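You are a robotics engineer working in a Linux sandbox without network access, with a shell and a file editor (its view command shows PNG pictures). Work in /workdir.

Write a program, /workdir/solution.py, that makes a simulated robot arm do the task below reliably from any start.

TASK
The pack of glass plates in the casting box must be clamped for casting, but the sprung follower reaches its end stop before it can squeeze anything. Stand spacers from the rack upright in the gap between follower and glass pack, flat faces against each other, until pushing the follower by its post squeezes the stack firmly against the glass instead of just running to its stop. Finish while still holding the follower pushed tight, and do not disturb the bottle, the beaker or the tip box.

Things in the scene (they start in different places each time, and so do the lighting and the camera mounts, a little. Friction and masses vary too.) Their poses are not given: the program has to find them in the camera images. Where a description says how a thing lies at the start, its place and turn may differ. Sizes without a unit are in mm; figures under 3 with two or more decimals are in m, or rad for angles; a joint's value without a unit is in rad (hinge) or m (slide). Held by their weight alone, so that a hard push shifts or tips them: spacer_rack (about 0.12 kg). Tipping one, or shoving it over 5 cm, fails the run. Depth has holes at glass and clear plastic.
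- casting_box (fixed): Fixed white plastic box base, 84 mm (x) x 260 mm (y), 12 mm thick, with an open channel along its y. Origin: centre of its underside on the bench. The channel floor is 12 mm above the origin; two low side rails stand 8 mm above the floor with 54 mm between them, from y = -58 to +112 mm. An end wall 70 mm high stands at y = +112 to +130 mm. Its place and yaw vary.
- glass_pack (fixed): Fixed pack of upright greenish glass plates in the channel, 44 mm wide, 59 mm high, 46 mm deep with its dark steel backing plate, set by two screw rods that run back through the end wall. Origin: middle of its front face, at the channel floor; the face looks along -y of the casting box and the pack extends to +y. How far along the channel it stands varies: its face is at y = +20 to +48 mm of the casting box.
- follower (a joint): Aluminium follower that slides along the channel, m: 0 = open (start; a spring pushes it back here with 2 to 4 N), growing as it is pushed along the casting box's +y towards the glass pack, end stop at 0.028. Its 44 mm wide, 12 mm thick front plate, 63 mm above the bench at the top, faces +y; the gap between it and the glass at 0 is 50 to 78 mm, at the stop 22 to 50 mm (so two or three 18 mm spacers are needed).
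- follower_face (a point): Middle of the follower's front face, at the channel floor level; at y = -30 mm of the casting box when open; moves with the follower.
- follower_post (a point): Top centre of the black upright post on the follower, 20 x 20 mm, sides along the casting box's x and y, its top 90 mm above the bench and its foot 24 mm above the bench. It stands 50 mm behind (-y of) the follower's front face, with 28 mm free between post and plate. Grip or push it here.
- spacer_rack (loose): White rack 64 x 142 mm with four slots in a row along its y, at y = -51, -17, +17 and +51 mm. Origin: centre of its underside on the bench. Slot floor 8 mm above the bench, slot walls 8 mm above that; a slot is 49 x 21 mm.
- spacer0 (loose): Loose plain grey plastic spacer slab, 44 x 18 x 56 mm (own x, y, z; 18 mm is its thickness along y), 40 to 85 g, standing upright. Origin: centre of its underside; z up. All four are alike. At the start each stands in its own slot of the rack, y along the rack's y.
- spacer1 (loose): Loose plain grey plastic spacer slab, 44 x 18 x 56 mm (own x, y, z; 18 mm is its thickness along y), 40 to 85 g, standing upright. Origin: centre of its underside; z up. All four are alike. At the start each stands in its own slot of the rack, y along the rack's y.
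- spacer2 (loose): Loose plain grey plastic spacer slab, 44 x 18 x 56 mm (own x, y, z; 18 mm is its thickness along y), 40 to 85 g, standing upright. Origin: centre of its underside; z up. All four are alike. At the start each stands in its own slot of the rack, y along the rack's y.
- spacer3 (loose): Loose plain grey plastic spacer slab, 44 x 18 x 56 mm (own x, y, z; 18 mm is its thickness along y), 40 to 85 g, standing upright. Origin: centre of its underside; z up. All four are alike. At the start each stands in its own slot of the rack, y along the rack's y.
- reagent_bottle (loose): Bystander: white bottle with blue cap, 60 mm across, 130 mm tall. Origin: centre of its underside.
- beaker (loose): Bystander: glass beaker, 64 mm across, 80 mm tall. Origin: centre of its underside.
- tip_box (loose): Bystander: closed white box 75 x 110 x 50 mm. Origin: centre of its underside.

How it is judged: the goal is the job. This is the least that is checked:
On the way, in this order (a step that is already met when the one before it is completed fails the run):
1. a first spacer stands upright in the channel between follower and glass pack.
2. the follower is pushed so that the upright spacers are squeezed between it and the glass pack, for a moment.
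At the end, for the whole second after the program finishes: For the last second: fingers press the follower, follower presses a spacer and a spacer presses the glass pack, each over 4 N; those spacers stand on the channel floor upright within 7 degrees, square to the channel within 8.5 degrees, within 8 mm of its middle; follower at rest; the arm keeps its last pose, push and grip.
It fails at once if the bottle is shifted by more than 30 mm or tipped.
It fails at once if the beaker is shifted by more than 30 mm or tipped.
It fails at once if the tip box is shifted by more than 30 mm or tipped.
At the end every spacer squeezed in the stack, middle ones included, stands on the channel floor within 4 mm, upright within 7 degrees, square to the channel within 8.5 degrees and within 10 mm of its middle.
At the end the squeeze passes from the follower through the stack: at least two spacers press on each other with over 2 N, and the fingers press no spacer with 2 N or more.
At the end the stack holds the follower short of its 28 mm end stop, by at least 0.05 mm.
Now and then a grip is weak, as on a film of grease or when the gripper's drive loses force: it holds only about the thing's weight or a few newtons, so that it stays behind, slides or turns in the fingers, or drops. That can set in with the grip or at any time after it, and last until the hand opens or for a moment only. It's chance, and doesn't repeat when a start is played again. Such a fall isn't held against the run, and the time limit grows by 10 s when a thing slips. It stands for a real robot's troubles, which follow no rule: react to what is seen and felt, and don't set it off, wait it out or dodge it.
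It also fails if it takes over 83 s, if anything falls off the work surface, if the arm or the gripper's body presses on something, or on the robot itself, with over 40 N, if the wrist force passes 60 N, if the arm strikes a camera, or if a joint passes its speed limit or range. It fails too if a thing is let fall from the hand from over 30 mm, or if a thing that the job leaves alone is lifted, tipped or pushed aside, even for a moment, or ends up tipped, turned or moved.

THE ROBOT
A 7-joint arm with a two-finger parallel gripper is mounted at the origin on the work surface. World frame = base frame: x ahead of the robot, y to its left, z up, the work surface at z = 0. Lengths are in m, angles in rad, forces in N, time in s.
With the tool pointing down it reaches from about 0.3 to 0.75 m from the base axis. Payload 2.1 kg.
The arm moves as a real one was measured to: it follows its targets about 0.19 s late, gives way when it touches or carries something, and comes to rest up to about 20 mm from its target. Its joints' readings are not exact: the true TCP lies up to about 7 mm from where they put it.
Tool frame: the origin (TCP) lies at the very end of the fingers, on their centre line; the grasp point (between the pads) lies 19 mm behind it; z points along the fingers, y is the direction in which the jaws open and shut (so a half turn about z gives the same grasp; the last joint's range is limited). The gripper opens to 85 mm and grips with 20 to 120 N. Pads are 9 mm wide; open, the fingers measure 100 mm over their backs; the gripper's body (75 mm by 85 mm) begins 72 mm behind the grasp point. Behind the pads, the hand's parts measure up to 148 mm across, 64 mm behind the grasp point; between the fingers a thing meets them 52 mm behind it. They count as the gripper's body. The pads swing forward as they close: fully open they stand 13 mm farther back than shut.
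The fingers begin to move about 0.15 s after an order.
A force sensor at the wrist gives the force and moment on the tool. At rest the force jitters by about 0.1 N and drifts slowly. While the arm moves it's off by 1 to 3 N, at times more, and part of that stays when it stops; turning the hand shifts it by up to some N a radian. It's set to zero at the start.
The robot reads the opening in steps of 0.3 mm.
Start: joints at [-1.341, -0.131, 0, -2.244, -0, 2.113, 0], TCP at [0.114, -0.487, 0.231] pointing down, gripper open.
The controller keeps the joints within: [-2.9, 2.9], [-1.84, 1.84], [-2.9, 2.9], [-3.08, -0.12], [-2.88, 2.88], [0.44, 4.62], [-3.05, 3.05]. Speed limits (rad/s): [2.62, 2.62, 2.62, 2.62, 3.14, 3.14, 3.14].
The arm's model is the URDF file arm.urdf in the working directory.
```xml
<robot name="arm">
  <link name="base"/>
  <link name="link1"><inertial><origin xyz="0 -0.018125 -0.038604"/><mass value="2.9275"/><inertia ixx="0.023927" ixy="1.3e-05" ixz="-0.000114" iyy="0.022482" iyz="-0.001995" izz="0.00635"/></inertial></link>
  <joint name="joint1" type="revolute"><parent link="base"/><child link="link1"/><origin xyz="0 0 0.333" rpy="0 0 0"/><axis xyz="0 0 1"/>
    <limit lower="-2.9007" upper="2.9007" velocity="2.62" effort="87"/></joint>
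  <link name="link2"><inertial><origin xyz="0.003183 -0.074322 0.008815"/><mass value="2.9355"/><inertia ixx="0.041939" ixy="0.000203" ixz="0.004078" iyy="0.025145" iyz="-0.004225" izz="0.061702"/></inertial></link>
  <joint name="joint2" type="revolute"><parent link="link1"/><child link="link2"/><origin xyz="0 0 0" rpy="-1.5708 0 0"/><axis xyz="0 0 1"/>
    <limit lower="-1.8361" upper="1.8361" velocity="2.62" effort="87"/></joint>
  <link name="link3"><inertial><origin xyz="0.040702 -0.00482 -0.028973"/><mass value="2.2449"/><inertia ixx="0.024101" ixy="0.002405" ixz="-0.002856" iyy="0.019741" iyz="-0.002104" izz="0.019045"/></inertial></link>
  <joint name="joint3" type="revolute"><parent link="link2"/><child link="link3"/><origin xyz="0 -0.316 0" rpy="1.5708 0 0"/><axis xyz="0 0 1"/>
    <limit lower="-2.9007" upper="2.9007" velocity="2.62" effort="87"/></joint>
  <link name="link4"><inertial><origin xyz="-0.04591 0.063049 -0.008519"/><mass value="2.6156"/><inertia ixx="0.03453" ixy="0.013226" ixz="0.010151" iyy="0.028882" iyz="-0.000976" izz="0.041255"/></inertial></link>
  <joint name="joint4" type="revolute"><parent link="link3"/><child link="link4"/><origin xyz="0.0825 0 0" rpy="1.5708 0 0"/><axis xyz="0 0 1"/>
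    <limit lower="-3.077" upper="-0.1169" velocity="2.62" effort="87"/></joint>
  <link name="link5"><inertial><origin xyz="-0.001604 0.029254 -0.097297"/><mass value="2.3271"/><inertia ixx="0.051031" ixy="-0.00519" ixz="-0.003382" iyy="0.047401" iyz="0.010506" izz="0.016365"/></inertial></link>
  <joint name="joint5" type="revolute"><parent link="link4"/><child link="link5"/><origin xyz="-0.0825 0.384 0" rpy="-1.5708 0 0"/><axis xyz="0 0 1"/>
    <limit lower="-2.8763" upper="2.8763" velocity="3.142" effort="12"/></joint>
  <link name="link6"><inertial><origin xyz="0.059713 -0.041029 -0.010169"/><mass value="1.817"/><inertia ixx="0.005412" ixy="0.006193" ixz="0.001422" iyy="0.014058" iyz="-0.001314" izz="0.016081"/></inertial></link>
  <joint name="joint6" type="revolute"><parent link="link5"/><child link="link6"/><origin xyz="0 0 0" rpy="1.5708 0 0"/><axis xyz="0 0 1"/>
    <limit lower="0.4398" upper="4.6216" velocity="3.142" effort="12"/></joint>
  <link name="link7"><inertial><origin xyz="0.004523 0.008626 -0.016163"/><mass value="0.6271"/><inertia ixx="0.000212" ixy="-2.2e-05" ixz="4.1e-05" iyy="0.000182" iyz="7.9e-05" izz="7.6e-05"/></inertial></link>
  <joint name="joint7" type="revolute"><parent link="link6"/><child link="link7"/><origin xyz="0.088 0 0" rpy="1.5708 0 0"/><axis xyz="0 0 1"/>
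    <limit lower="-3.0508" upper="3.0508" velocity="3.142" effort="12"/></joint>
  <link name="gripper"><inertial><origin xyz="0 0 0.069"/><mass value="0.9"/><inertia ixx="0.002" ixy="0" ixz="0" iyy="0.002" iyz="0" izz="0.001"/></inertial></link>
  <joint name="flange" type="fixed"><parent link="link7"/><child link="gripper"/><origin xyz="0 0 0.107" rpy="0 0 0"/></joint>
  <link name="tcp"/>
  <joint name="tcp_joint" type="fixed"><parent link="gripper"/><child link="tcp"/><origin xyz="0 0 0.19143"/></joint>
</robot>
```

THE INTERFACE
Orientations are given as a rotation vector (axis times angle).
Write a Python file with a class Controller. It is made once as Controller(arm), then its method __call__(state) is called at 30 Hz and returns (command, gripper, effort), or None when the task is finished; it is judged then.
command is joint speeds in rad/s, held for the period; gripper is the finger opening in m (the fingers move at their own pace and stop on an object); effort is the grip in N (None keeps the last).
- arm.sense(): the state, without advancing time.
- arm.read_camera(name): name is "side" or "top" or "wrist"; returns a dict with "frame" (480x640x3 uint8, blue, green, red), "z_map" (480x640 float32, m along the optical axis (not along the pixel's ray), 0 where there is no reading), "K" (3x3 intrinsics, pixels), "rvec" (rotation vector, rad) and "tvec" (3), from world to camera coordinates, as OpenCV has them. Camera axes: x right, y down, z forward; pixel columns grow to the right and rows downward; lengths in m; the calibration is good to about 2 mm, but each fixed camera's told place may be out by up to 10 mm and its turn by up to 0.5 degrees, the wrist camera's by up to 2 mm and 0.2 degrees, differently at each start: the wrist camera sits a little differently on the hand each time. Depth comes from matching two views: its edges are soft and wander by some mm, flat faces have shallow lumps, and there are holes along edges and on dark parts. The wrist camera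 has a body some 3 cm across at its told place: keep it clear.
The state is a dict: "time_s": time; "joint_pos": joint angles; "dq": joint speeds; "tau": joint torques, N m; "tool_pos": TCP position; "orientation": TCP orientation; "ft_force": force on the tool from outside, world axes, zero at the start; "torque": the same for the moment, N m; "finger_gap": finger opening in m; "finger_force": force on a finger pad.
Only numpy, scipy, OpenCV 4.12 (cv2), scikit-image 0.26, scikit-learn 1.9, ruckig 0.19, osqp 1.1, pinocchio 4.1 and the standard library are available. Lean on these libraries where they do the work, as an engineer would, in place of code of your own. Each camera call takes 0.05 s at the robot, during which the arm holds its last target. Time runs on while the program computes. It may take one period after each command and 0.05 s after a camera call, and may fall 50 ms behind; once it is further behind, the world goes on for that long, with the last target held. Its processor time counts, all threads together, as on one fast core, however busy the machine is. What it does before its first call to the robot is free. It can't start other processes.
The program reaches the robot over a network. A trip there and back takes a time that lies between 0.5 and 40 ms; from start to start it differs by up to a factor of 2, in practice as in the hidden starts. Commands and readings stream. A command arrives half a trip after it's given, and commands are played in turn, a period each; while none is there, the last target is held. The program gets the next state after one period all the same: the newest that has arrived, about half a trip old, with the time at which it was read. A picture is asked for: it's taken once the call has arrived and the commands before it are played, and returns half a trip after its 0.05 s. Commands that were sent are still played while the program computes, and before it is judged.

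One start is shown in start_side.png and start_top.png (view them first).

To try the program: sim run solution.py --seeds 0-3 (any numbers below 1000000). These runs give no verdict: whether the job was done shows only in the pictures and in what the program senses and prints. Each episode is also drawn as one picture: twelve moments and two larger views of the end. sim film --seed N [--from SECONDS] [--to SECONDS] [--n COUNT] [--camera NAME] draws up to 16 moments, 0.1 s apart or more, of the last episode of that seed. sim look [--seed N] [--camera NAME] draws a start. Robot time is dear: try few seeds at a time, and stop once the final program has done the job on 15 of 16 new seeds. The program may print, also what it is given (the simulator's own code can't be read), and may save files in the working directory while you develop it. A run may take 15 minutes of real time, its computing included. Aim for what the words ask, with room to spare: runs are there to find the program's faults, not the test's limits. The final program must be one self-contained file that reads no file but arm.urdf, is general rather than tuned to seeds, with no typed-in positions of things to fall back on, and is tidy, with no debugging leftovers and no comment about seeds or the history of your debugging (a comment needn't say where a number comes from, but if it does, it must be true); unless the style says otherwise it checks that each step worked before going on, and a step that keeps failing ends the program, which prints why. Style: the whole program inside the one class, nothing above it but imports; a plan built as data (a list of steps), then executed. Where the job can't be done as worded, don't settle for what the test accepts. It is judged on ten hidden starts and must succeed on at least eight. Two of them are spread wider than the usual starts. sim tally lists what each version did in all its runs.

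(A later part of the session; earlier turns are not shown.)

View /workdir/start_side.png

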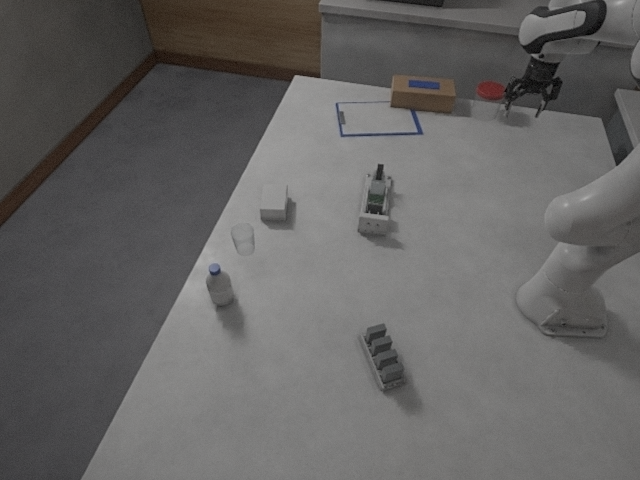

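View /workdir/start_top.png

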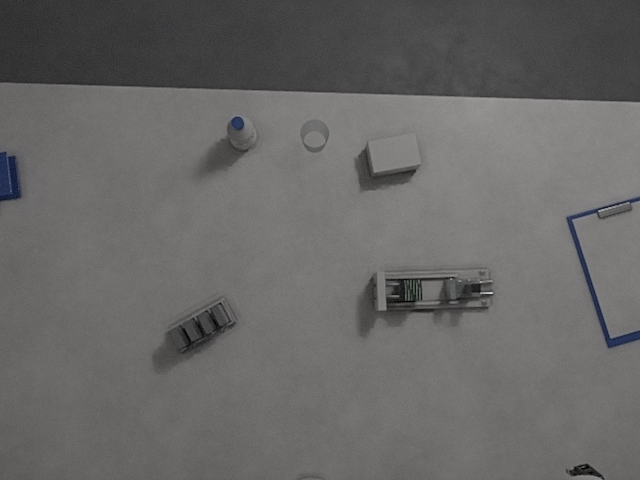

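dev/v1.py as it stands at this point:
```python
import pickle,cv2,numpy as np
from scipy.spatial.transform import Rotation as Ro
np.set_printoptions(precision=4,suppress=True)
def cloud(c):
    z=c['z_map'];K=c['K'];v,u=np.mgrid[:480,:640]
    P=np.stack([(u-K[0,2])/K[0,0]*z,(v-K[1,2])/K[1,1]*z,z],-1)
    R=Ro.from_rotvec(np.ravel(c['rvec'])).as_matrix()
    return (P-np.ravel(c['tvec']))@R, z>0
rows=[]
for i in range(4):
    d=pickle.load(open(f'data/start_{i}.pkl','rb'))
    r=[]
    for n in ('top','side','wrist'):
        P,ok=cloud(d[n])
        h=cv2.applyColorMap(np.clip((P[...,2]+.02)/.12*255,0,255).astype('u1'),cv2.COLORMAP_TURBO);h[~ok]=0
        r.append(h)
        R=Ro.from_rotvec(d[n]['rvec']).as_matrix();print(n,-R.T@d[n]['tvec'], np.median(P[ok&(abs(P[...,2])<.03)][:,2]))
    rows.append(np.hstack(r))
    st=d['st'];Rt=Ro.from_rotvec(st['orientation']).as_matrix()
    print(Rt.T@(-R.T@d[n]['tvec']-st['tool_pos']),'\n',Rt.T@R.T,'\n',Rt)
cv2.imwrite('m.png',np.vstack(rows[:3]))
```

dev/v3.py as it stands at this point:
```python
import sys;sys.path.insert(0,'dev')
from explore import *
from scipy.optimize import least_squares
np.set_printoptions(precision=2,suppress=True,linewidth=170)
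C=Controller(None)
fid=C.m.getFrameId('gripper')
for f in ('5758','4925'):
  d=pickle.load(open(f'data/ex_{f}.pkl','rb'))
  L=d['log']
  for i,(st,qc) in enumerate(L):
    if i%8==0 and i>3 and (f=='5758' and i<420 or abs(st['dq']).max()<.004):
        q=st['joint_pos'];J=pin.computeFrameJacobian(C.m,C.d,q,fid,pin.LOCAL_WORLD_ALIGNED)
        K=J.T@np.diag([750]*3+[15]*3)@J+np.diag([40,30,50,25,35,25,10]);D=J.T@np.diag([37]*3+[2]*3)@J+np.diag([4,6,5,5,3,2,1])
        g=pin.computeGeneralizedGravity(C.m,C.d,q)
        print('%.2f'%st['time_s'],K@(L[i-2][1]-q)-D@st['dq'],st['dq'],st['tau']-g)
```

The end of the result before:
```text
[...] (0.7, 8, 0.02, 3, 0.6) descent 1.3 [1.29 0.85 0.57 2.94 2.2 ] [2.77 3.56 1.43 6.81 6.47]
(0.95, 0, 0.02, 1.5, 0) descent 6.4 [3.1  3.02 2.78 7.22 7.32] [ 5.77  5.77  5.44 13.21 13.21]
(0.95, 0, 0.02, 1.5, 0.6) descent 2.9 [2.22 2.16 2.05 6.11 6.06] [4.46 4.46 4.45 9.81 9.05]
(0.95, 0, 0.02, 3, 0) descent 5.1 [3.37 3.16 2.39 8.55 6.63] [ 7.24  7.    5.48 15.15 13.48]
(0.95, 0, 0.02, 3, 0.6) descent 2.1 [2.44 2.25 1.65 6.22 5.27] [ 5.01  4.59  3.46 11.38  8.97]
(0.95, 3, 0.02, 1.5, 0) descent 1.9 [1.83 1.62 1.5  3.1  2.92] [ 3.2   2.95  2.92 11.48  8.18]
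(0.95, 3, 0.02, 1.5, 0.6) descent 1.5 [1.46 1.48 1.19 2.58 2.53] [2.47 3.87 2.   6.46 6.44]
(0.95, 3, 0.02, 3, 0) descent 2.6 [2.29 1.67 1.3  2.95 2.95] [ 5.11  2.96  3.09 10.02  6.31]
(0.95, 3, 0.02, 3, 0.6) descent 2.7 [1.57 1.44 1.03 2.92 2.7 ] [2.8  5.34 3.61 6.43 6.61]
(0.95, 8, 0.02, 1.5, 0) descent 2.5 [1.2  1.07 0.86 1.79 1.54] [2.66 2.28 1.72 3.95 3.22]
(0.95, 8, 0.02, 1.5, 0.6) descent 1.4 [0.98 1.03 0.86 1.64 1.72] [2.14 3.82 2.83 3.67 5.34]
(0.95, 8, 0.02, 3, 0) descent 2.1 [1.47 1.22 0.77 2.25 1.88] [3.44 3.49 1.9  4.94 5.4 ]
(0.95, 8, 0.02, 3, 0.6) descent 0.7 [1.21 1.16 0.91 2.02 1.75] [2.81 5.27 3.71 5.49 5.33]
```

```bash
cd /workdir; sed -i 's/itertools.product(.*/itertools.product((.7,.85),(8,14,22),(.02,),(1.5,2.5),(.4,1.)))/' dev/tune.py; OMP_NUM_THREADS=1 python3 dev/tune.py
```

```text
(0.7, 8, 0.02, 1.5, 0.4) descent 1.3 [1.38 1.04 0.87 3.01 2.59] [2.42 1.78 1.75 7.67 7.49]
(0.7, 8, 0.02, 1.5, 1.0) descent 1.2 [1.19 0.93 0.84 3.1  2.62] [2.02 3.49 2.93 7.13 5.01]
(0.7, 8, 0.02, 2.5, 0.4) descent 1.6 [1.35 0.9  0.7  2.67 2.46] [2.68 2.   1.54 7.81 5.35]
(0.7, 8, 0.02, 2.5, 1.0) descent 1.3 [1.13 0.83 0.72 2.94 2.29] [2.25 4.16 3.49 7.6  6.45]
(0.7, 14, 0.02, 1.5, 0.4) descent 1.4 [1.38 1.03 0.74 2.91 2.4 ] [2.45 1.68 1.49 6.55 6.87]
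(0.7, 14, 0.02, 1.5, 1.0) descent 1.2 [1.18 0.8  0.73 2.79 2.46] [2.61 3.5  3.02 6.91 5.34]
(0.7, 14, 0.02, 2.5, 0.4) descent 1.4 [1.19 0.83 0.55 2.6  2.06] [2.63 1.95 1.82 6.43 5.55]
(0.7, 14, 0.02, 2.5, 1.0) descent 1.3 [1.16 0.75 0.67 2.74 2.17] [2.92 4.24 3.79 7.15 6.4 ]
(0.7, 22, 0.02, 1.5, 0.4) descent 1.4 [1.37 1.01 0.69 2.87 2.32] [2.49 1.82 1.78 5.87 6.21]
(0.7, 22, 0.02, 1.5, 1.0) descent 1.3 [1.17 0.73 0.67 2.74 2.46] [2.9  3.5  3.09 6.71 5.86]
(0.7, 22, 0.02, 2.5, 0.4) descent 1.4 [1.15 0.8  0.43 2.46 1.86] [2.54 1.93 1.49 6.49 5.52]
(0.7, 22, 0.02, 2.5, 1.0) descent 1.3 [1.16 0.65 0.61 2.38 1.95] [3.07 4.19 3.85 6.88 6.63]
(0.85, 8, 0.02, 1.5, 0.4) descent 1.5 [1.19 1.04 0.8  2.22 1.82] [2.04 2.51 1.39 4.37 3.5 ]
(0.85, 8, 0.02, 1.5, 1.0) descent 1.5 [1.02 0.83 0.88 2.09 2.24] [2.69 4.3  4.65 4.74 8.73]
(0.85, 8, 0.02, 2.5, 0.4) descent 1.1 [1.28 0.95 0.62 2.11 1.81] [2.35 3.26 1.3  5.36 4.73]
(0.85, 8, 0.02, 2.5, 1.0) descent 1.1 [1.13 0.89 0.86 2.24 2.38] [2.84 5.23 5.38 6.99 9.14]
(0.85, 14, 0.02, 1.5, 0.4) descent 1.9 [1.01 0.89 0.66 2.12 1.71] [2.03 2.47 1.35 4.61 4.53]
(0.85, 14, 0.02, 1.5, 1.0) descent 1.3 [1.02 0.77 0.77 1.94 2.06] [3.05 4.05 4.88 4.46 8.65]
(0.85, 14, 0.02, 2.5, 0.4) descent 1.5 [1.07 0.89 0.54 2.02 1.64] [2.63 3.1  1.39 6.23 5.08]
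(0.85, 14, 0.02, 2.5, 1.0) descent 1.1 [1.1  0.82 0.78 1.74 1.86] [3.42 4.83 5.45 6.25 9.11]
(0.85, 22, 0.02, 1.5, 0.4) descent 1.6 [1.   0.79 0.54 2.04 1.7 ] [2.49 2.55 1.37 4.76 4.72]
(0.85, 22, 0.02, 1.5, 1.0) descent 1.4 [1.08 0.77 0.78 1.81 1.7 ] [3.46 4.08 4.91 4.42 8.15]
(0.85, 22, 0.02, 2.5, 0.4) descent 1.3 [1.09 0.78 0.5  1.79 1.54] [3.03 3.06 1.51 5.65 4.9 ]
(0.85, 22, 0.02, 2.5, 1.0) descent 1.1 [1.19 0.83 0.81 1.72 1.54] [3.87 4.76 5.72 4.82 8.16]
```

```bash
cd /workdir; cat > solution.py <<'E'
from collections import deque
from types import SimpleNamespace

import cv2
import numpy as np
import pinocchio as pin
from scipy import ndimage
from scipy.optimize import least_squares


class Controller:
    """Stands spacers between the follower and the glass pack, then holds the follower tight.

    The top camera finds the casting box and the rack roughly; the wrist camera measures
    whatever is touched. Spacers are gripped across their width, so the fingers stay beside
    the stack. Steps are generators that yield one joint speed command per period.
    Lengths are in m. In a thing's frame x runs across it, y along it and z up from the bench.
    """

    class StepFailed(Exception):
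        """A step's check did not pass; the message says why."""

    DT = 1 / 30
    TIME_LIMIT = 83.0
    MAX_TRIES = 4

    # Things.
    WIDTH, THICK, HEIGHT = 0.044, 0.018, 0.056
    FLOOR, RAIL_TOP, SLOT_FLOOR = 0.012, 0.020, 0.008
    GLASS_TOP, PLATE_TOP, WALL_TOP, POST_TOP = 0.071, 0.063, 0.070, 0.090
    FOLLOWER_Y, WALL_Y, POST_BACK_Y = -0.030, 0.121, -0.090
    STROKE = 0.028
    # Shapes as blocks: half width, y from, y to, top.
    BOX_BLOCKS = ((0.042, -0.130, 0.130, FLOOR), (0.034, -0.058, 0.112, RAIL_TOP),
                  (0.022, -0.140, -0.030, 0.024), (0.022, -0.042, -0.030, PLATE_TOP),
                  (0.010, -0.090, -0.070, POST_TOP), (0.042, 0.112, 0.130, WALL_TOP))
    RACK_BLOCKS = ((0.032, -0.071, 0.071, 0.016),
                   (0.022, -0.060, -0.042, 0.064), (0.022, -0.026, -0.008, 0.064),
                   (0.022, 0.008, 0.026, 0.064), (0.022, 0.042, 0.060, 0.064))
    # Height map of the bench within reach.
    MAP_ORIGIN, MAP_SHAPE, MAP_CELL = np.array([0.2, -0.6]), (175, 300), 0.004

    # Handling.
    GRIP_DEPTH = 0.030      # TCP below the top of a gripped spacer
    GRIP_FORCE = 60.0
    OPENING = 0.064
    CARRY_Z = 0.140
    STROKE_RESERVE = 0.0025
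    PUSH_FORCE = 18.0
    BUMP_FORCE = 8.0

    # The arm acts as a delayed spring and damper, at the flange and in the joints, with friction.
    FLANGE_K, JOINT_K = np.diag([400.0] * 3 + [15.0] * 3), np.diag([40.0, 30, 50, 25, 35, 25, 10])
    FLANGE_D, JOINT_D = np.diag([37.0] * 3 + [2.0] * 3), np.diag([4.0, 6, 5, 5, 3, 2, 1])
    FRICTION = np.array([0.56, 1.0, 0.56, 0.68, 0.24, 0.56, 0.43])
    DELAY_TICKS = 4
    POINT_DOWN = np.diag([1.0, -1.0, -1.0])

    def __init__(self, arm):
        self.model = pin.buildModelFromUrdf("arm.urdf")
        self.data = self.model.createData()
        self.tcp_id = self.model.getFrameId("tcp")
        self.flange_id = self.model.getFrameId("gripper")
        self.arm = arm
        self.state = None
        self.forces = deque(maxlen=4)
        self.opening, self.effort = 0.085, self.GRIP_FORCE
        self.load = np.zeros(7)
        self.push = np.zeros(3)
        self.in_contact = False
        self.slips = 0
        self.stack = []
        self.program = self.run()

    def __call__(self, state):
        self.state = state
        self.forces.append(np.asarray(state["ft_force"], float))
        command = next(self.program, None)
        return None if command is None else (command, self.opening, self.effort)

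    # ------------------------------------------------------------------ plan

    def survey_plan(self):
        """Steps as (name, action, name of the step to go on from if it fails)."""
        return [("locate box and rack", self.locate, "locate box and rack"),
                ("measure the gap", self.measure_gap, "measure the gap")]

    def clamping_plan(self, count):
        plan = []
        for n in range(1, count + 1):
            pick, stand, check = (f"{verb} spacer {n}" for verb in ("pick", "stand", "check"))
            plan += [(pick, self.pick_spacer, pick),
                     (stand, self.stand_spacer, check),
                     (check, lambda n=n: self.check_stack(n), pick)]
        return plan + [("clamp", self.clamp, f"check spacer {count}")]

    def execute(self, plan):
        """Runs the steps in turn; returns whether the plan came to its end."""
        names = [step[0] for step in plan]
        failures = dict.fromkeys(names, 0)
        index = 0
        while index < len(plan):
            name, action, fallback = plan[index]
            try:
                yield from action()
                self.report(f"{name}: done")
                index += 1
            except self.StepFailed as reason:
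                failures[name] += 1
                self.report(f"{name}: {reason}")
                if failures[name] == self.MAX_TRIES:
                    self.report(f"giving up: '{name}' failed {self.MAX_TRIES} times ({reason})")
                    return False
                index = names.index(fallback)
        return True

    def run(self):
        self.start_servo()
        if (yield from self.execute(self.survey_plan())):
            yield from self.execute(self.clamping_plan(self.count))

    def report(self, text):
        print(f"[{self.state['time_s']:5.1f} s] {text}")

    def require(self, condition, reason):
        if not condition:
            raise self.StepFailed(reason)

    # ----------------------------------------------------------------- steps

    def locate(self):
        """Finds the box and the rack in the top camera's height map."""
        yield from self.wait(0.1)
        self.jaw_offset = self.measure_jaw_offset()
        heights, known = self.height_map()
        self.box = self.match_shape(heights, known, self.BOX_BLOCKS, 360, "casting box")
        self.rack = self.match_shape(heights, known, self.RACK_BLOCKS, 180, "rack")
        self.rack.yaw = self.nearest_yaw(self.rack.yaw, self.box.yaw)
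        self.clearance = ndimage.distance_transform_edt(
            ndimage.binary_closing(ndimage.binary_erosion((heights < 0.008) & known, border_value=1),
                                   iterations=2, border_value=1)) * self.MAP_CELL

    def measure_gap(self):
        """Fixes the channel's frame and the glass face, and decides on the number of spacers."""
        yield from self.move(self.pose_at(self.box, 0, -0.01, self.CARRY_Z))
        view = self.look(self.box)
        walls = self.top_faces(view, self.box, self.WALL_TOP, 0.084, 0.018)
        plates = [face for face in self.top_faces(view, self.box, self.PLATE_TOP, self.WIDTH, 0.012)
                  if face.local[1] < 0]
        self.require(len(walls) == 1 and len(plates) == 1, "cannot see the end wall and the follower")
        along = walls[0].xy - plates[0].xy
        self.box.yaw = self.nearest_yaw(np.arctan2(-along[0], along[1]), self.box.yaw)
        self.box.xy = plates[0].xy + 0.036 * along / np.linalg.norm(along)
        points = self.in_frame(view.points, self.box)
        x, y, z = points.T
        face = y[(abs(x) < 0.015) & (abs(y - self.FOLLOWER_Y) < 0.008) & (z > 0.025) & (z < 0.055)]
        self.require(len(face) > 100, "cannot see the follower's face")
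        self.box.xy = self.from_frame(self.box, 0, np.median(face) - self.FOLLOWER_Y)
        self.glass_y = self.glass_face(view)
        gap = self.glass_y - self.FOLLOWER_Y
        self.require(0.045 < gap < 0.083, f"implausible gap of {gap * 1e3:.1f} mm")
        self.count = int(np.ceil((gap - self.STROKE + self.STROKE_RESERVE) / self.THICK))
        self.count = int(np.clip(self.count, 2, 3))
        self.report(f"the gap is {gap * 1e3:.1f} mm: {self.count} spacers")

    def pick_spacer(self):
        """Takes an upright spacer from the rack and checks that it came along."""
        self.opening = self.OPENING
        yield from self.travel(self.rack, 0, 0)
        view = self.look(self.rack)
        spacers = [face for face in self.top_faces(view, self.rack, self.SLOT_FLOOR + self.HEIGHT,
                                                   self.WIDTH, self.THICK)
                   if self.has_finger_room(view, face)]
        self.require(spacers, "no upright spacer is left within reach in the rack")
        spacer = min(spacers, key=lambda face: np.linalg.norm(face.xy - self.box.xy))
        yield from self.grasp(spacer, self.SLOT_FLOOR + self.HEIGHT - self.GRIP_DEPTH)
        self.require(abs(self.state["finger_gap"] - self.WIDTH) < 0.004, "the spacer stayed behind")
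        self.measure_held(self.look())

    def stand_spacer(self):
        """Lowers the held spacer into the free gap, slides it up to the stack and lets go."""
        front = self.stack[-1] - self.THICK / 2 if self.stack else self.glass_y
        spare = front - self.FOLLOWER_Y - self.THICK
        entry_y = front - self.THICK / 2 - min(spare / 2, 0.007)
        final_y = front - self.THICK / 2 - 0.0005
        yield from self.travel(self.box, 0, entry_y)
        held = self.measure_held(self.look(self.box))
        self.require(spare > 0.003, "no room is left for the spacer")
        yield from self.move(self.pose_for(held, entry_y, 0.078))
        yield from self.settle()
        held = self.measure_held(self.look(), hides_below=0.074)
        free = yield from self.move(self.pose_for(held, entry_y, self.FLOOR + 0.004), speed=0.08,
                                    stop_force=self.BUMP_FORCE)
        if free:
            yield from self.move(self.pose_for(held, final_y, self.FLOOR + 0.002), speed=0.03)
            self.in_contact = True
            yield from self.move(self.pose_for(held, final_y, self.FLOOR - 0.002), speed=0.03)
        yield from self.wait(0.25)
        yield from self.release()

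    def check_stack(self, count):
        """Looks into the channel and checks that enough spacers stand properly in it."""
        self.opening = self.OPENING
        yield from self.travel(self.box, 0, -0.01)
        points = self.in_frame(self.look(self.box).points, self.box)
        spacers = self.standing_spacers(points, self.FOLLOWER_Y)
        self.stack = [spacer.y for spacer in spacers]
        self.require(len(spacers) >= count, f"only {len(spacers)} stand in the channel")

    def clamp(self):
        """Pushes the post with the shut fingers and checks that the stack, not the stop, holds it."""
        self.opening, self.effort = 0.002, 20.0
        touch_y, push_z = self.POST_BACK_Y - 0.005, self.POST_TOP - 0.022
        travel = self.glass_y - self.FOLLOWER_Y - len(self.stack) * self.THICK
        yield from self.move(self.pose_at(self.box, 0, touch_y - 0.012, self.POST_TOP + 0.02))
        yield from self.settle(0.002)
        free = yield from self.move(self.pose_at(self.box, 0, touch_y - 0.012, push_z), speed=0.1,
                                    stop_force=self.BUMP_FORCE)
        self.require(free, "something is in the way behind the post")
        yield from self.settle(0.002)
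        zero = self.force()
        yield from self.move(self.pose_at(self.box, 0, touch_y + travel, push_z), speed=0.035,
                             stop_force=self.PUSH_FORCE)
        along = np.array([-np.sin(self.box.yaw), np.cos(self.box.yaw), 0])
        self.in_contact = True
        for _ in range(round(2.0 / self.DT)):
            felt = (zero - self.force()) @ along
            step = np.clip(2.0 * (self.PUSH_FORCE - felt), -15, 15) * self.DT
            self.push = np.clip(self.push @ along + step, 0, 1.5 * self.PUSH_FORCE) * along
            yield self.servo()
        yield from self.hold_still(0.4)
        felt = (zero - self.force()) @ along
        points = self.in_frame(self.look(self.box).points, self.box)
        self.report(f"pushing with {felt:.1f} N")
        face_y = self.follower_face(points)
        spacers = self.standing_spacers(points, face_y)
        self.report(f"travel {1e3*(face_y-self.FOLLOWER_Y):.1f} expected {1e3*travel:.1f}")

    # -------------------------------------------------------------- handling

    def grasp(self, spot, z):
        """Comes down on a spot with open fingers, shuts them and lifts."""
        site = self.site
        above = self.pose_at(site, *spot.local, z + 0.045, spot.yaw, self.jaw_offset)
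        yield from self.move(above)
        yield from self.settle(0.002)
        free = yield from self.move(self.pose_at(site, *spot.local, z, spot.yaw, self.jaw_offset),
                                    speed=0.12, stop_force=self.BUMP_FORCE)
        if free:
            yield from self.settle()
            self.in_contact = True
            self.opening, self.effort = 0.0, self.GRIP_FORCE
            yield from self.wait_for_fingers()
            self.in_contact = False
        yield from self.move(self.raised(), speed=0.2)
        self.require(free, "the fingers bumped into something")

    def release(self):
        self.opening = self.OPENING
        yield from self.wait_for_fingers()
        self.in_contact = False
        yield from self.move(self.raised(), speed=0.25)

    def wait_for_fingers(self):
        yield from self.wait(0.3)
        gaps = deque(maxlen=4)
        for _ in range(round(1.5 / self.DT)):
            gaps.append(self.state["finger_gap"])
            if len(gaps) == gaps.maxlen and np.ptp(gaps) < 0.0004:
                return
            yield self.servo()

    # ------------------------------------------------------------ perception

    def camera_points(self, name):
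        """A picture with every pixel's ray and point in the base frame."""
        shot = self.arm.read_camera(name)
        depth, K = shot["z_map"], shot["K"]
        rotation = pin.exp3(np.ravel(shot["rvec"]).astype(float))
        eye = -rotation.T @ np.ravel(shot["tvec"])
        v, u = np.indices(depth.shape, dtype=np.float32)
        rays = np.dstack([u, v, np.ones_like(u)]) @ (np.linalg.inv(K).T @ rotation).astype(np.float32)
        grid = eye.astype(np.float32) + rays * depth[..., None]
        return SimpleNamespace(frame=shot["frame"], valid=depth > 0, eye=eye, rays=rays, grid=grid)

    @staticmethod
    def fit_bench(view):
        """The bench as z = a x + b y + c."""
        points = view.grid[::6, ::6][view.valid[::6, ::6]].astype(float)
        points = points[abs(points[:, 2]) < 0.03]
        design = np.c_[points[:, :2], np.ones(len(points))]
        keep = np.ones(len(points), bool)
        for _ in range(6):
            plane = np.linalg.lstsq(design[keep], points[keep, 2], rcond=None)[0]
            error = abs(design @ plane - points[:, 2])
            keep = error < 3 * np.median(error)
        return plane

    def height_map(self):
        """Heights over the bench from the top camera, and which cells were seen."""
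        view = self.camera_points("top")
        plane = self.fit_bench(view)
        points = view.grid[view.valid]
        heights = points[:, 2] - points[:, :2] @ plane[:2] - plane[2]
        edges = [origin + self.MAP_CELL * np.arange(n + 1) for origin, n in zip(self.MAP_ORIGIN, self.MAP_SHAPE)]
        counts = np.histogram2d(*points[:, :2].T, edges)[0]
        sums = np.histogram2d(*points[:, :2].T, edges, weights=np.clip(heights, 0, 0.15))[0]
        known = counts > 0
        nearest = ndimage.distance_transform_edt(~known, return_distances=False, return_indices=True)
        return (sums / np.maximum(counts, 1))[tuple(nearest)].astype(np.float32), known

    def match_shape(self, heights, known, blocks, degrees, name):
        """The place and yaw at which a shape fits the height map best."""
        half_x, half_y = blocks[0][0] + 0.016, blocks[0][2] + 0.024
        radius = int(np.hypot(half_x, half_y) / self.MAP_CELL) + 1
        i, j = np.mgrid[-radius:radius + 1, -radius:radius + 1] * self.MAP_CELL
        padded = np.pad(heights, radius)
        best = (np.inf, None, None)
        for yaw in np.radians(np.arange(-degrees / 2, degrees / 2, 4)):
            x, y = np.cos(yaw) * i + np.sin(yaw) * j, np.cos(yaw) * j - np.sin(yaw) * i
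            shape = np.zeros(x.shape, np.float32)
            for half, start, end, top in blocks:
                shape[(abs(x) < half) & (y > start) & (y < end)] = top
            mask = (abs(x) < half_x) & (abs(y) < half_y)
            if blocks is self.BOX_BLOCKS:
                mask &= ~((abs(x) < 0.028) & (y > 0.012) & (y < 0.112))     # the glass pack's place varies
            shape = cv2.GaussianBlur(shape, (0, 0), 0.7) * mask
            misfit = cv2.matchTemplate(padded, shape, cv2.TM_SQDIFF, mask=mask.astype(np.float32))
            cell = np.unravel_index(misfit.argmin(), misfit.shape)
            best = min(best, (misfit[cell] / np.sum(shape ** 2), yaw, cell))
        misfit, yaw, cell = best
        self.report(f"{name} misfit {misfit:.2f}")
        self.require(misfit < 0.35, f"cannot find the {name}")
        return SimpleNamespace(xy=self.MAP_ORIGIN + (np.array(cell) + 0.5) * self.MAP_CELL, yaw=yaw,
                               tilt=np.zeros(2), bench_z=0.0)

    def tool_frame(self):
        return np.asarray(self.state["tool_pos"], float), pin.exp3(np.asarray(self.state["orientation"], float))

    def measure_jaw_offset(self):
        """Where the wrist camera sees the middle between the fingers, along the tool's y."""
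        view = self.camera_points("wrist")
        tcp, rotation = self.tool_frame()
        x, y, z = ((view.grid[view.valid] - tcp) @ rotation).T
        pads = (abs(x) < 0.02) & (abs(y) < 0.065) & (z > -0.045) & (z < -0.015)
        left, right = y[pads & (y > 0)], y[pads & (y < 0)]
        self.require(min(len(left), len(right)) > 200, "cannot see the fingers")
        return (np.median(left) + np.median(right)) / 2

    def look(self, site=None):
        """A wrist picture, levelled on the bench; given a site, renews that site's levelling.

        Errors in the joint readings show as a tilt of the bench about the TCP and a shift in height.
        """
        view = self.camera_points("wrist")
        tcp, rotation = self.tool_frame()
        if site is not None:
            a, b, c = self.fit_bench(view)
            site.tilt, site.bench_z = np.array([b, -a]), a * tcp[0] + b * tcp[1] + c
            self.site = site
        level = pin.exp3(np.r_[self.site.tilt, 0])
        view.tcp, view.tool = tcp - [0, 0, self.site.bench_z], level.T @ rotation
        shift = view.tcp - tcp @ level
        view.eye = view.eye @ level + shift
        view.grid = view.grid @ level.astype(np.float32) + shift.astype(np.float32)
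        view.rays = view.rays @ level.astype(np.float32)
        view.points = view.grid[view.valid]
        return view

    @staticmethod
    def in_frame(points, frame):
        return (points - np.r_[frame.xy, 0]) @ pin.rpy.rpyToMatrix(0, 0, float(frame.yaw))

    @staticmethod
    def from_frame(frame, x, y):
        cos, sin = np.cos(frame.yaw), np.sin(frame.yaw)
        return frame.xy + [cos * x - sin * y, sin * x + cos * y]

    @staticmethod
    def nearest_yaw(yaw, reference):
        """Of the yaws a half turn apart, the one nearest to the reference."""
        return reference + (yaw - reference + np.pi / 2) % np.pi - np.pi / 2

    def top_faces(self, view, site, height, width, depth):
        """Level rectangles of the given size at the given height near a site."""
        level = view.valid & (abs(view.grid[..., 2] - height) < 0.003)
        joined = cv2.morphologyEx(level.astype(np.uint8), cv2.MORPH_CLOSE, np.ones((3, 3)))
        joined = cv2.morphologyEx(joined, cv2.MORPH_OPEN, np.ones((5, 5)))
        count, labels, stats, _ = cv2.connectedComponentsWithStats(joined)
        faces = []
        for label in range(1, count):
            if stats[label, cv2.CC_STAT_AREA] < 300:
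                continue
            points = view.grid[(labels == label) & level].astype(float)
            spread, axes = np.linalg.eigh(np.cov(points[:, :2].T))
            centre = points.mean(axis=0)
            local = self.in_frame(centre, site)[:2]
            if (np.all(abs(np.sqrt(12 * spread) - [depth, width]) < [0.005, 0.007])
                    and abs(local[0]) < 0.05 and abs(local[1]) < 0.16):
                faces.append(SimpleNamespace(xy=centre[:2], local=local,
                                             yaw=self.nearest_yaw(np.arctan2(axes[1, 1], axes[0, 1]), site.yaw)))
        return faces

    def has_finger_room(self, view, face):
        x, y, z = self.in_frame(view.points[::3], face).T
        beside = (abs(x) > self.WIDTH / 2 + 0.005) & (abs(x) < 0.045) & (abs(y) < 0.010)
        return np.count_nonzero(beside & (z > 0.032) & (z < 0.1)) < 30

    def glass_face(self, view):
        """The y of the glass pack's front top edge, seen from behind as the end of the green glass."""
        blue, green, red = cv2.split(cv2.blur(view.frame, (3, 3)).astype(np.float32) + 1)
        greenness = 2 * green / (blue + red)
        glass = ~view.valid | (greenness > 1.15 * np.median(greenness[::8, ::8]))
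        rays = view.rays.reshape(-1, 3)
        x, y, _ = self.in_frame(view.eye + rays * ((self.GLASS_TOP - view.eye[2]) / rays[:, 2:]), self.box).T
        strip = (abs(x) < 0.015) & (y > 0.005) & (y < 0.065)
        order = np.argsort(y[strip])
        balance = np.cumsum(np.where(glass.ravel()[strip][order], 1, -1))
        edge = balance.argmin()
        self.require(balance[edge:].max() - balance[edge] > 500, "cannot see the glass pack")
        return y[strip][order][edge]

    def measure_held(self, view, hides_below=0.095):
        """The held spacer's top centre in the tool frame and its turn about the jaw axis."""
        self.require(abs(self.state["finger_gap"] - self.WIDTH) < 0.004, "the spacer is lost")
        points = (view.points[view.points[:, 2] > hides_below] - view.tcp) @ view.tool
        x, y, z = points.T
        near = (abs(x) < 0.045) & (z > -0.05) & (z < 0.07)
        side = points[near & (abs(y - self.jaw_offset) < 0.014)][::5, [0, 2]]
        self.require(len(side) > 100, "cannot see the spacer in the hand")

        def distances(pose):
            cos, sin = np.cos(pose[2]), np.sin(pose[2])
            local = (side - pose[:2]) @ [[cos, sin], [-sin, cos]] - [0, self.HEIGHT / 2]
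            return np.max(abs(local) - [self.THICK / 2, self.HEIGHT / 2], axis=1)

        top = np.percentile(side[:, 1], 10)
        fit = min((least_squares(distances, [0, top, turn], loss="cauchy", f_scale=0.001,
                                 x_scale=[0.01, 0.01, 0.3], max_nfev=25) for turn in (0, -0.4, 0.4)),
                  key=lambda result: result.cost)
        face = points[near & (abs(z - fit.x[1]) < 0.002) & (abs(y) < 0.019)]
        self.report(f"held {np.round(fit.x*1e3,1)} rms {np.median(abs(fit.fun))*1e3:.2f} n {len(side)} jaw {self.jaw_offset*1e3:.1f}")
        return SimpleNamespace(top=np.array([fit.x[0], self.jaw_offset, fit.x[1]]), turn=fit.x[2])

    def follower_face(self, points):
        x, y, z = points.T
        top = (abs(x) < 0.018) & (y > self.FOLLOWER_Y - 0.016) & (y < 0.005) & (abs(z - self.PLATE_TOP) < 0.002)
        self.require(np.count_nonzero(top) > 200, "cannot see the follower")
        return np.median(y[top]) + 0.006

    def standing_spacers(self, points, follower_y):
        """The upright spacers between follower and glass, starting at the glass."""
        x, y, z = points.T
        top = points[(abs(x) < 0.034) & (y > follower_y - 0.001) & (y < self.glass_y + 0.001)
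                     & (abs(z - self.FLOOR - self.HEIGHT) < 0.0025)]
        counts, edges = np.histogram(top[:, 1], np.arange(follower_y - 0.001, self.glass_y + 0.002, 0.001))
        filled = ndimage.binary_closing(np.pad(counts > max(40, 0.4 * counts.max()), 3), np.ones(3))[3:-3]
        spacers = []
        for (run,) in ndimage.find_objects(ndimage.label(filled)[0]):
            start, end = edges[run.start], edges[run.stop]
            number = int((end - start + 0.004) / self.THICK)
            for middle in start + (np.arange(number) + 0.5) * (end - start) / max(number, 1):
                face = top[abs(top[:, 1] - middle) < 0.006]
                slope = np.linalg.lstsq(np.c_[face[:, :2], np.ones(len(face))], face[:, 2], rcond=None)[0]
                left, right = np.percentile(face[:, 0], [2, 98])
                spacers.append(SimpleNamespace(x=(left + right) / 2, y=middle, lean=np.hypot(*slope[:2])))
        self.report(f"glass {self.glass_y*1e3:.1f} " + str([np.round([s.x*1e3, s.y*1e3, s.lean*57], 1).tolist() for s in spacers]))
        return spacers[::-1]

    # ---------------------------------------------------------------- motion
    # A pose is (x, y, z, yaw, tilt about x, tilt about y) of the TCP, as the joint readings put it.

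    def pose_at(self, site, x, y, z, yaw=None, jaw_offset=0.0):
        """Pointing down at a place in a site's frame, jaws along its x, camera on its +y side."""
        yaw = site.yaw if yaw is None else yaw
        xy = self.from_frame(site, x, y) + jaw_offset * np.array([np.cos(yaw), np.sin(yaw)])
        return np.r_[xy, z + site.bench_z, yaw - np.pi / 2, site.tilt]

    def pose_for(self, held, y, z):
        """The pose at which the held spacer is upright in the channel's middle, its underside at z."""
        pose = self.pose_at(self.box, 0, y, z + self.HEIGHT)
        turn = held.turn * np.array([np.cos(self.box.yaw), np.sin(self.box.yaw)])
        pose[:3] -= self.rotation_of(np.r_[pose[:4], turn]) @ held.top
        pose[4:] += turn
        return pose

    def raised(self):
        return np.r_[self.pose[:2], max(self.pose[2], self.CARRY_Z + self.site.bench_z), self.pose[3:]]

    def rotation_of(self, pose):
        return pin.exp3(np.r_[pose[4:], 0]) @ pin.rpy.rpyToMatrix(0, 0, float(pose[3])) @ self.POINT_DOWN

    def travel(self, site, x, y):
        """Goes to a place over a site at carrying height and comes to rest for a picture."""
        yield from self.move(self.raised(), speed=0.25)
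        yield from self.move(self.pose_at(site, x, y, self.CARRY_Z))
        yield from self.settle(0.003)

    def move(self, goal, speed=0.6, stop_force=np.inf):
        """A straight minimum jerk move; returns False if it was stopped by a force."""
        start, zero = self.pose.copy(), self.force()
        distance, angle = np.linalg.norm(goal[:3] - start[:3]), np.linalg.norm(goal[3:] - start[3:])
        duration = max(1.875 * distance / speed, np.sqrt(5.8 * distance / 1.5), 1.875 * angle / 1.4,
                       np.sqrt(5.8 * angle / 4.0))
        ticks = int(np.ceil(duration / self.DT))
        for t in np.arange(1, ticks + 1) / max(ticks, 1):
            if np.linalg.norm(self.force() - zero) > stop_force:
                return False
            self.pose = start + (goal - start) * t ** 3 * (10 - 15 * t + 6 * t * t)
            yield self.servo()
        return True

    def settle(self, tolerance=0.0008):
        """Waits, for a second at most, until the TCP rests at its pose."""
        calm = 0
        for _ in range(round(1.0 / self.DT)):
            yield self.servo()
            near = np.linalg.norm(self.state["tool_pos"] - self.pose[:3]) < tolerance
            calm = calm + 1 if near and np.max(np.abs(self.state["dq"])) < 0.015 else 0
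            if calm == 3:
                return

    def wait(self, seconds):
        for _ in range(round(seconds / self.DT)):
            yield self.servo()

    def hold_still(self, seconds):
        """Keeps the arm's target as it is."""
        for _ in range(round(seconds / self.DT)):
            yield np.zeros(7)

    def force(self):
        return np.mean(self.forces, axis=0)

    def start_servo(self):
        self.target = np.array(self.state["joint_pos"], float)
        self.path = deque([self.target.copy()] * (self.DELAY_TICKS + 2), maxlen=self.DELAY_TICKS + 2)
        tcp, rotation = self.tool_frame()
        yaw = np.arctan2(rotation[1, 0], rotation[0, 0])
        tilt = pin.log3(rotation @ self.rotation_of(np.r_[tcp, yaw, 0, 0]).T)
        self.pose = np.r_[tcp, yaw, tilt[:2]]
        self.site = SimpleNamespace(tilt=np.zeros(2), bench_z=0.0)

    def solve_joints(self, pose, q):
        """Inverse kinematics from a nearby solution, with the third joint left where it is."""
        rotation = self.rotation_of(pose)
        for _ in range(3):
            jacobian = pin.computeFrameJacobian(self.model, self.data, q, self.tcp_id, pin.LOCAL_WORLD_ALIGNED)
            jacobian[:, 2] = 0
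            tcp = pin.updateFramePlacement(self.model, self.data, self.tcp_id)
            error = np.r_[pose[:3] - tcp.translation, pin.log3(rotation @ tcp.rotation.T)]
            q = q + jacobian.T @ np.linalg.solve(jacobian @ jacobian.T + 1e-5 * np.eye(6), error)
        return np.clip(q, self.model.lowerPositionLimit + 0.06, self.model.upperPositionLimit - 0.06)

    def servo(self):
        """One command that makes the soft arm follow self.pose and exert self.push.

        The torque wanted for damping, inertia, friction and load is turned into an offset of the
        arm's target through its spring.
        """
        path = self.path
        path.append(self.solve_joints(self.pose, path[-1]))
        speed = (path[-1] - path[-2]) / self.DT
        acceleration = (path[-1] - 2 * path[-2] + path[-3]) / self.DT ** 2
        # Feedback fades out at speed, where the uncertain delay would pass for an error.
        error = (path[1] - self.state["joint_pos"]) / (1 + (np.max(abs(path[1] - path[0])) / self.DT / 0.25) ** 2)
        jacobian = pin.computeFrameJacobian(self.model, self.data, path[-1], self.flange_id, pin.LOCAL_WORLD_ALIGNED)
        stiffness = jacobian.T @ self.FLANGE_K @ jacobian + self.JOINT_K
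        damping = jacobian.T @ self.FLANGE_D @ jacobian + self.JOINT_D
        at_tcp = pin.computeFrameJacobian(self.model, self.data, path[-1], self.tcp_id, pin.LOCAL_WORLD_ALIGNED)
        if not self.in_contact:
            self.load = np.clip(self.load + 2.2 * self.DT * stiffness @ error, -8, 8)
        torque = (damping @ speed + pin.crba(self.model, self.data, path[-1]) @ acceleration
                  + self.FRICTION * np.clip((speed + 15 * error) / 0.02, -1, 1)
                  + 0.4 * stiffness @ error + self.load + at_tcp[:3].T @ self.push)
        wanted = np.clip(path[-1] + np.linalg.solve(stiffness, torque),
                         self.model.lowerPositionLimit + 0.03, self.model.upperPositionLimit - 0.03)
        command = (wanted - self.target) / self.DT
        command /= max(1.0, np.max(abs(command) / (0.75 * self.model.velocityLimit)))
        self.target += command * self.DT
        return command
E
cat > dev/wrap.py <<'E'


import pickle as _pk, os as _os
_Base = Controller
class Controller(_Base):
    def __init__(s, arm):
        s._log=[]; s._pics=[]; s._msgs=[]
        class A:
            def read_camera(_, n):
                c=arm.read_camera(n); s._pics.append(dict(c,name=n,st=s.state)); return c
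            def sense(_): return arm.sense()
        super().__init__(A())
    def __call__(s, st):
        try: r=super().__call__(st)
        except Exception:
            import traceback; print(traceback.format_exc()); r=None
        s._log.append((st,s.pose.copy(),s.opening))
        if r is None or (st['time_s']>81 and not hasattr(s,'_d')):
            s._d=1
            f='/workdir/data/run_%04d_%04d.pkl'%(s.box.xy[0]*1e4,abs(s.box.xy[1])*1e4); print(f)
            _pk.dump(dict(log=s._log,pics=s._pics,box=s.box,rack=s.rack),open(f,'wb'))
        return r
E
cat > dev/t1.py <<'E'
import sys,pickle,time;sys.path.insert(0,'.')
import numpy as np,pinocchio as pin
from solution import Controller
for i in range(4):
    d=pickle.load(open(f'data/start_{i}.pkl','rb'))
    class A:
        def read_camera(s,n):return d[n]
    c=Controller(A());c.state=d['st'];c.start_servo();t=time.process_time();list(c.locate());print(time.process_time()-t,c.box,c.rack,c.jaw_offset)
print(pin.crba(c.model,c.data,c.target).round(2))
for f in ('5758','4925'):
    e=pickle.load(open(f'data/ex_{f}.pkl','rb'))
    for k in (0,1):
        d={'top':e['top'],'wrist':e['pics'][k]};c=Controller(A());c.state=e['pics'][k]['st'];c.forces.append(np.zeros(3));c.start_servo();list(c.locate());t=time.process_time();list(c.measure_gap());print(time.process_time()-t,c.box)
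E
OMP_NUM_THREADS=1 python3 dev/t1.py
```

```text
[  0.0 s] casting box misfit 0.16
[  0.0 s] rack misfit 0.08
4.36147558 namespace(xy=array([0.494, 0.214]), yaw=np.float64(0.2792526803190927), tilt=array([0., 0.]), bench_z=0.0) namespace(xy=array([ 0.538, -0.214]), yaw=np.float64(0.1047197551196597), tilt=array([0., 0.]), bench_z=0.0) 0.0007316281573178304
[  0.0 s] casting box misfit 0.09
[  0.0 s] rack misfit 0.10
4.199787001000001 namespace(xy=array([ 0.466, -0.198]), yaw=np.float64(-0.2792526803190927), tilt=array([0., 0.]), bench_z=0.0) namespace(xy=array([0.618, 0.21 ]), yaw=np.float64(-0.17453292519943298), tilt=array([0., 0.]), bench_z=0.0) -0.0008624583902030886
[  0.0 s] casting box misfit 0.14
[  0.0 s] rack misfit 0.06
4.121220902999999 namespace(xy=array([0.542, 0.282]), yaw=np.float64(0.06981317007977318), tilt=array([0., 0.]), bench_z=0.0) namespace(xy=array([ 0.526, -0.138]), yaw=np.float64(-0.17453292519943275), tilt=array([0., 0.]), bench_z=0.0) -0.0006569990379844057
[  0.0 s] casting box misfit 0.13
[  0.0 s] rack misfit 0.09
4.124056856999999 namespace(xy=array([ 0.57 , -0.306]), yaw=np.float64(-0.3490658503988659), tilt=array([0., 0.]), bench_z=0.0) namespace(xy=array([0.534, 0.314]), yaw=np.float64(0.10471975511965992), tilt=array([0., 0.]), bench_z=0.0) -0.0012431863938168024
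[[ 1.24 -0.01  1.26 -0.02  0.02 -0.   -0.  ]
 [-0.01  1.97 -0.01 -0.97 -0.01 -0.13 -0.  ]
 [ 1.26 -0.01  1.32 -0.02  0.02 -0.   -0.  ]
 [-0.02 -0.97 -0.02  1.14  0.02  0.19 -0.  ]
 [ 0.02 -0.01  0.02  0.02  0.04  0.    0.  ]
 [-0.   -0.13 -0.    0.19  0.    0.07  0.  ]
 [-0.   -0.   -0.   -0.    0.    0.    0.  ]]
[  3.3 s] casting box misfit 0.13
[  3.3 s] rack misfit 0.09
[  3.3 s] the gap is 73.4 mm: 3 spacers
0.1799047040000019 namespace(xy=array([ 0.5658271, -0.3146674]), yaw=np.float64(-0.35268387987503136), tilt=array([-0.01363711, -0.00365926]), bench_z=np.float64(0.002124020041405511))
[  5.1 s] casting box misfit 0.13
[  5.1 s] rack misfit 0.09
[  5.1 s] the gap is 73.2 mm: 3 spacers
0.12067688200000148 namespace(xy=array([ 0.56587821, -0.31428816]), yaw=np.float64(-0.3523187100634526), tilt=array([-0.01391891, -0.00359756]), bench_z=np.float64(0.002096130528270271))
[  3.4 s] casting box misfit 0.16
[  3.4 s] rack misfit 0.08
[  3.4 s] the gap is 71.7 mm: 3 spacers
0.175292479000003 namespace(xy=array([0.50888252, 0.19010393]), yaw=np.float64(0.30001892418286835), tilt=array([-0.00317159, -0.01300832]), bench_z=np.float64(0.0016560615730051211))
[  5.3 s] casting box misfit 0.16
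[  5.3 s] rack misfit 0.08
[  5.3 s] the gap is 71.4 mm: 3 spacers
0.06382520700000072 namespace(xy=array([0.50900335, 0.19082827]), yaw=np.float64(0.3008635269963267), tilt=array([-0.00284826, -0.01297881]), bench_z=np.float64(0.0016658846076676118))
```

```bash
cd /workdir; python3 - <<'E'
s=open('solution.py').read()
s=s.replace("(175, 300), 0.004","(116, 200), 0.006").replace("degrees / 2, 4))","degrees / 2, 6))")
s=s.replace("""            shape = cv2.GaussianBlur(shape, (0, 0), 0.7) * mask
            misfit = cv2.matchTemplate(padded, shape, cv2.TM_SQDIFF, mask=mask.astype(np.float32))
""","""            shape = cv2.GaussianBlur(shape, (0, 0), 0.6) * mask
            misfit = (cv2.matchTemplate(padded ** 2, mask.astype(np.float32), cv2.TM_CCORR)
                      - 2 * cv2.matchTemplate(padded, shape, cv2.TM_CCORR) + np.sum(shape ** 2))
""")
s=s.replace("if face.local[1] < 0]","if face.local[1] < 0.012]")
open('solution.py','w').write(s)
E
OMP_NUM_THREADS=1 python3 dev/t1.py | head -12 | cut -c1-250; cat solution.py dev/wrap.py > dev/logged.py; sim run dev/logged.py --seeds 0-1
```

```text
[  0.0 s] casting box misfit 0.13
[  0.0 s] rack misfit 0.11
0.263302988 namespace(xy=array([0.497, 0.213]), yaw=np.float64(0.3141592653589793), tilt=array([0., 0.]), bench_z=0.0) namespace(xy=array([ 0.539, -0.213]), yaw=np.float64(0.1047197551196597), tilt=array([0., 0.]), bench_z=0.0) 0.0007316281573178304
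[  0.0 s] casting box misfit 0.09
[  0.0 s] rack misfit 0.10
0.18518396800000003 namespace(xy=array([ 0.467, -0.195]), yaw=np.float64(-0.3141592653589793), tilt=array([0., 0.]), bench_z=0.0) namespace(xy=array([0.617, 0.213]), yaw=np.float64(-0.20943951023931962), tilt=array([0., 0.]), bench_z=0.0) -0.00086245
[  0.0 s] casting box misfit 0.18
[  0.0 s] rack misfit 0.10
0.17361183599999996 namespace(xy=array([0.545, 0.285]), yaw=np.float64(0.10471975511965978), tilt=array([0., 0.]), bench_z=0.0) namespace(xy=array([ 0.527, -0.141]), yaw=np.float64(-0.10471975511965992), tilt=array([0., 0.]), bench_z=0.0) -0.00065699
[  0.0 s] casting box misfit 0.17
[  0.0 s] rack misfit 0.10
0.2143406779999999 namespace(xy=array([ 0.569, -0.303]), yaw=np.float64(-0.3141592653589793), tilt=array([0., 0.]), bench_z=0.0) namespace(xy=array([0.533, 0.315]), yaw=np.float64(0.10471975511965992), tilt=array([0., 0.]), bench_z=0.0) -0.0012431863
seed 0: ran (57.99 s, 0.69 s of it while the program computed)
  peaks (forces smoothed over 0.04 s; joint_speed as a share of its limit): {'wrist_N': 18.04, 'joint_speed': 0.55}
  printed:
    [  0.1 s] casting box misfit 0.15
    [  0.1 s] rack misfit 0.10
    [  0.1 s] locate box and rack: done
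    [  2.1 s] the gap is 73.2 mm: 3 spacers
    [  2.1 s] measure the gap: done
    [  8.1 s] held [  1.7 -30.2  -0.7] rms 0.28 n 1276 jaw -1.1
    [  8.1 s] pick spacer 1: done
    [ 10.2 s] held [  1.6 -29.7   1.5] rms 0.26 n 1267 jaw -1.1
    [ 11.7 s] held [  1.6 -29.8  -1.5] rms 0.29 n 1269 jaw -1.1
    [ 15.4 s] stand spacer 1: done
    [ 16.1 s] glass 43.2 [[1.1, 34.5, 0.3]]
    [ 16.1 s] check spacer 1: done
    [ 22.4 s] pick spacer 2: the spacer stayed behind
    [ 27.0 s] held [  1.6 -30.1   2.9] rms 0.28 n 1270 jaw -1.1
    [ 27.0 s] pick spacer 2: done
    [ 29.2 s] held [  1.8 -25.9  12.1] rms 0.29 n 1193 jaw -1.1
    [ 30.5 s] held [  1.7 -26.   12.5] rms 0.28 n 1205 jaw -1.1
    [ 34.3 s] stand spacer 2: done
    [ 35.3 s] glass 43.2 [[0.3, 15.0, 0.1], [1.1, 34.5, 0.7]]
    [ 35.3 s] check spacer 2: done
    [ 41.9 s] held [  1.1 -30.5  -1.7] rms 0.29 n 1290 jaw -1.1
    [ 41.9 s] pick spacer 3: done
    [ 44.3 s] held [  0.9 -30.   -0.2] rms 0.30 n 1293 jaw -1.1
    [ 45.8 s] held [  0.9 -30.2  -2.5] rms 0.29 n 1281 jaw -1.1
    [ 49.5 s] stand spacer 3: done
    [ 50.2 s] glass 43.2 [[1.0, -1.2, 0.7], [0.6, 16.5, 0.8], [1.1, 34.2, 0.3]]
    [ 50.2 s] check spacer 3: done
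    [ 56.5 s] pushing with 17.9 N
    [ 56.5 s] glass 43.2 [[1.2, -1.1, 0.5], [0.6, 16.3, 0.2], [1.4, 33.6, 0.2]]
    [ 56.5 s] travel 20.3 expected 19.2
    [ 56.5 s] clamp: done
    /workdir/data/run_5656_3145.pkl
seed 1: ran (50.43 s, 0.99 s of it while the program computed)
  peaks (forces smoothed over 0.04 s; joint_speed as a share of its limit): {'wrist_N': 17.92, 'joint_speed': 0.66}
  printed:
    [  0.1 s] casting box misfit 0.16
    [  0.1 s] rack misfit 0.10
    [  0.1 s] locate box and rack: done
    [  3.7 s] the gap is 71.5 mm: 3 spacers
    [  3.7 s] measure the gap: done
    [  9.4 s] held [  0.3 -29.7  -8.6] rms 0.27 n 1278 jaw 0.7
    [  9.4 s] pick spacer 1: done
    [ 11.0 s] held [  0.3 -29.5  -6.7] rms 0.27 n 1279 jaw 0.7
    [ 12.2 s] held [  0.5 -29.4  -8.8] rms 0.26 n 1286 jaw 0.7
    [ 16.0 s] stand spacer 1: done
    [ 16.9 s] glass 41.5 [[0.6, 32.5, 0.2]]
    [ 16.9 s] check spacer 1: done
    [ 22.3 s] held [  0.9 -29.8  -2.9] rms 0.29 n 1292 jaw 0.7
    [ 22.3 s] pick spacer 2: done
    [ 24.2 s] held [  1.  -29.6  -5.8] rms 0.29 n 1289 jaw 0.7
    [ 25.7 s] held [  1.1 -29.7  -4. ] rms 0.31 n 1283 jaw 0.7
    [ 29.5 s] stand spacer 2: done
    [ 30.0 s] glass 41.5 [[1.1, 14.8, 0.4], [0.8, 32.3, 0.6]]
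    [ 30.0 s] check spacer 2: done
    [ 35.6 s] held [  0.9 -29.7  -4. ] rms 0.29 n 1267 jaw 0.7
    [ 35.6 s] pick spacer 3: done
    [ 37.3 s] held [  0.9 -29.5  -3.3] rms 0.28 n 1280 jaw 0.7
    [ 38.8 s] held [  1.  -29.5  -4.5] rms 0.27 n 1270 jaw 0.7
    [ 42.5 s] stand spacer 3: done
    [ 42.9 s] glass 41.5 [[1.0, -2.3, 0.6], [0.9, 15.0, 0.0], [0.5, 32.3, 0.4]]
    [ 42.9 s] check spacer 3: done
    [ 49.0 s] pushing with 18.0 N
    [ 49.0 s] glass 41.5 [[1.0, -3.5, 0.4], [0.9, 13.9, 0.3], [0.6, 31.2, 0.2]]
    [ 49.0 s] travel 17.9 expected 17.5
    [ 49.0 s] clamp: done
    /workdir/data/run_5088_1904.pkl
seed 0 drawn, picture: /workdir/pics/film_8_0.png
seed 1 drawn, picture: /workdir/pics/film_8_1.png
2 run
```

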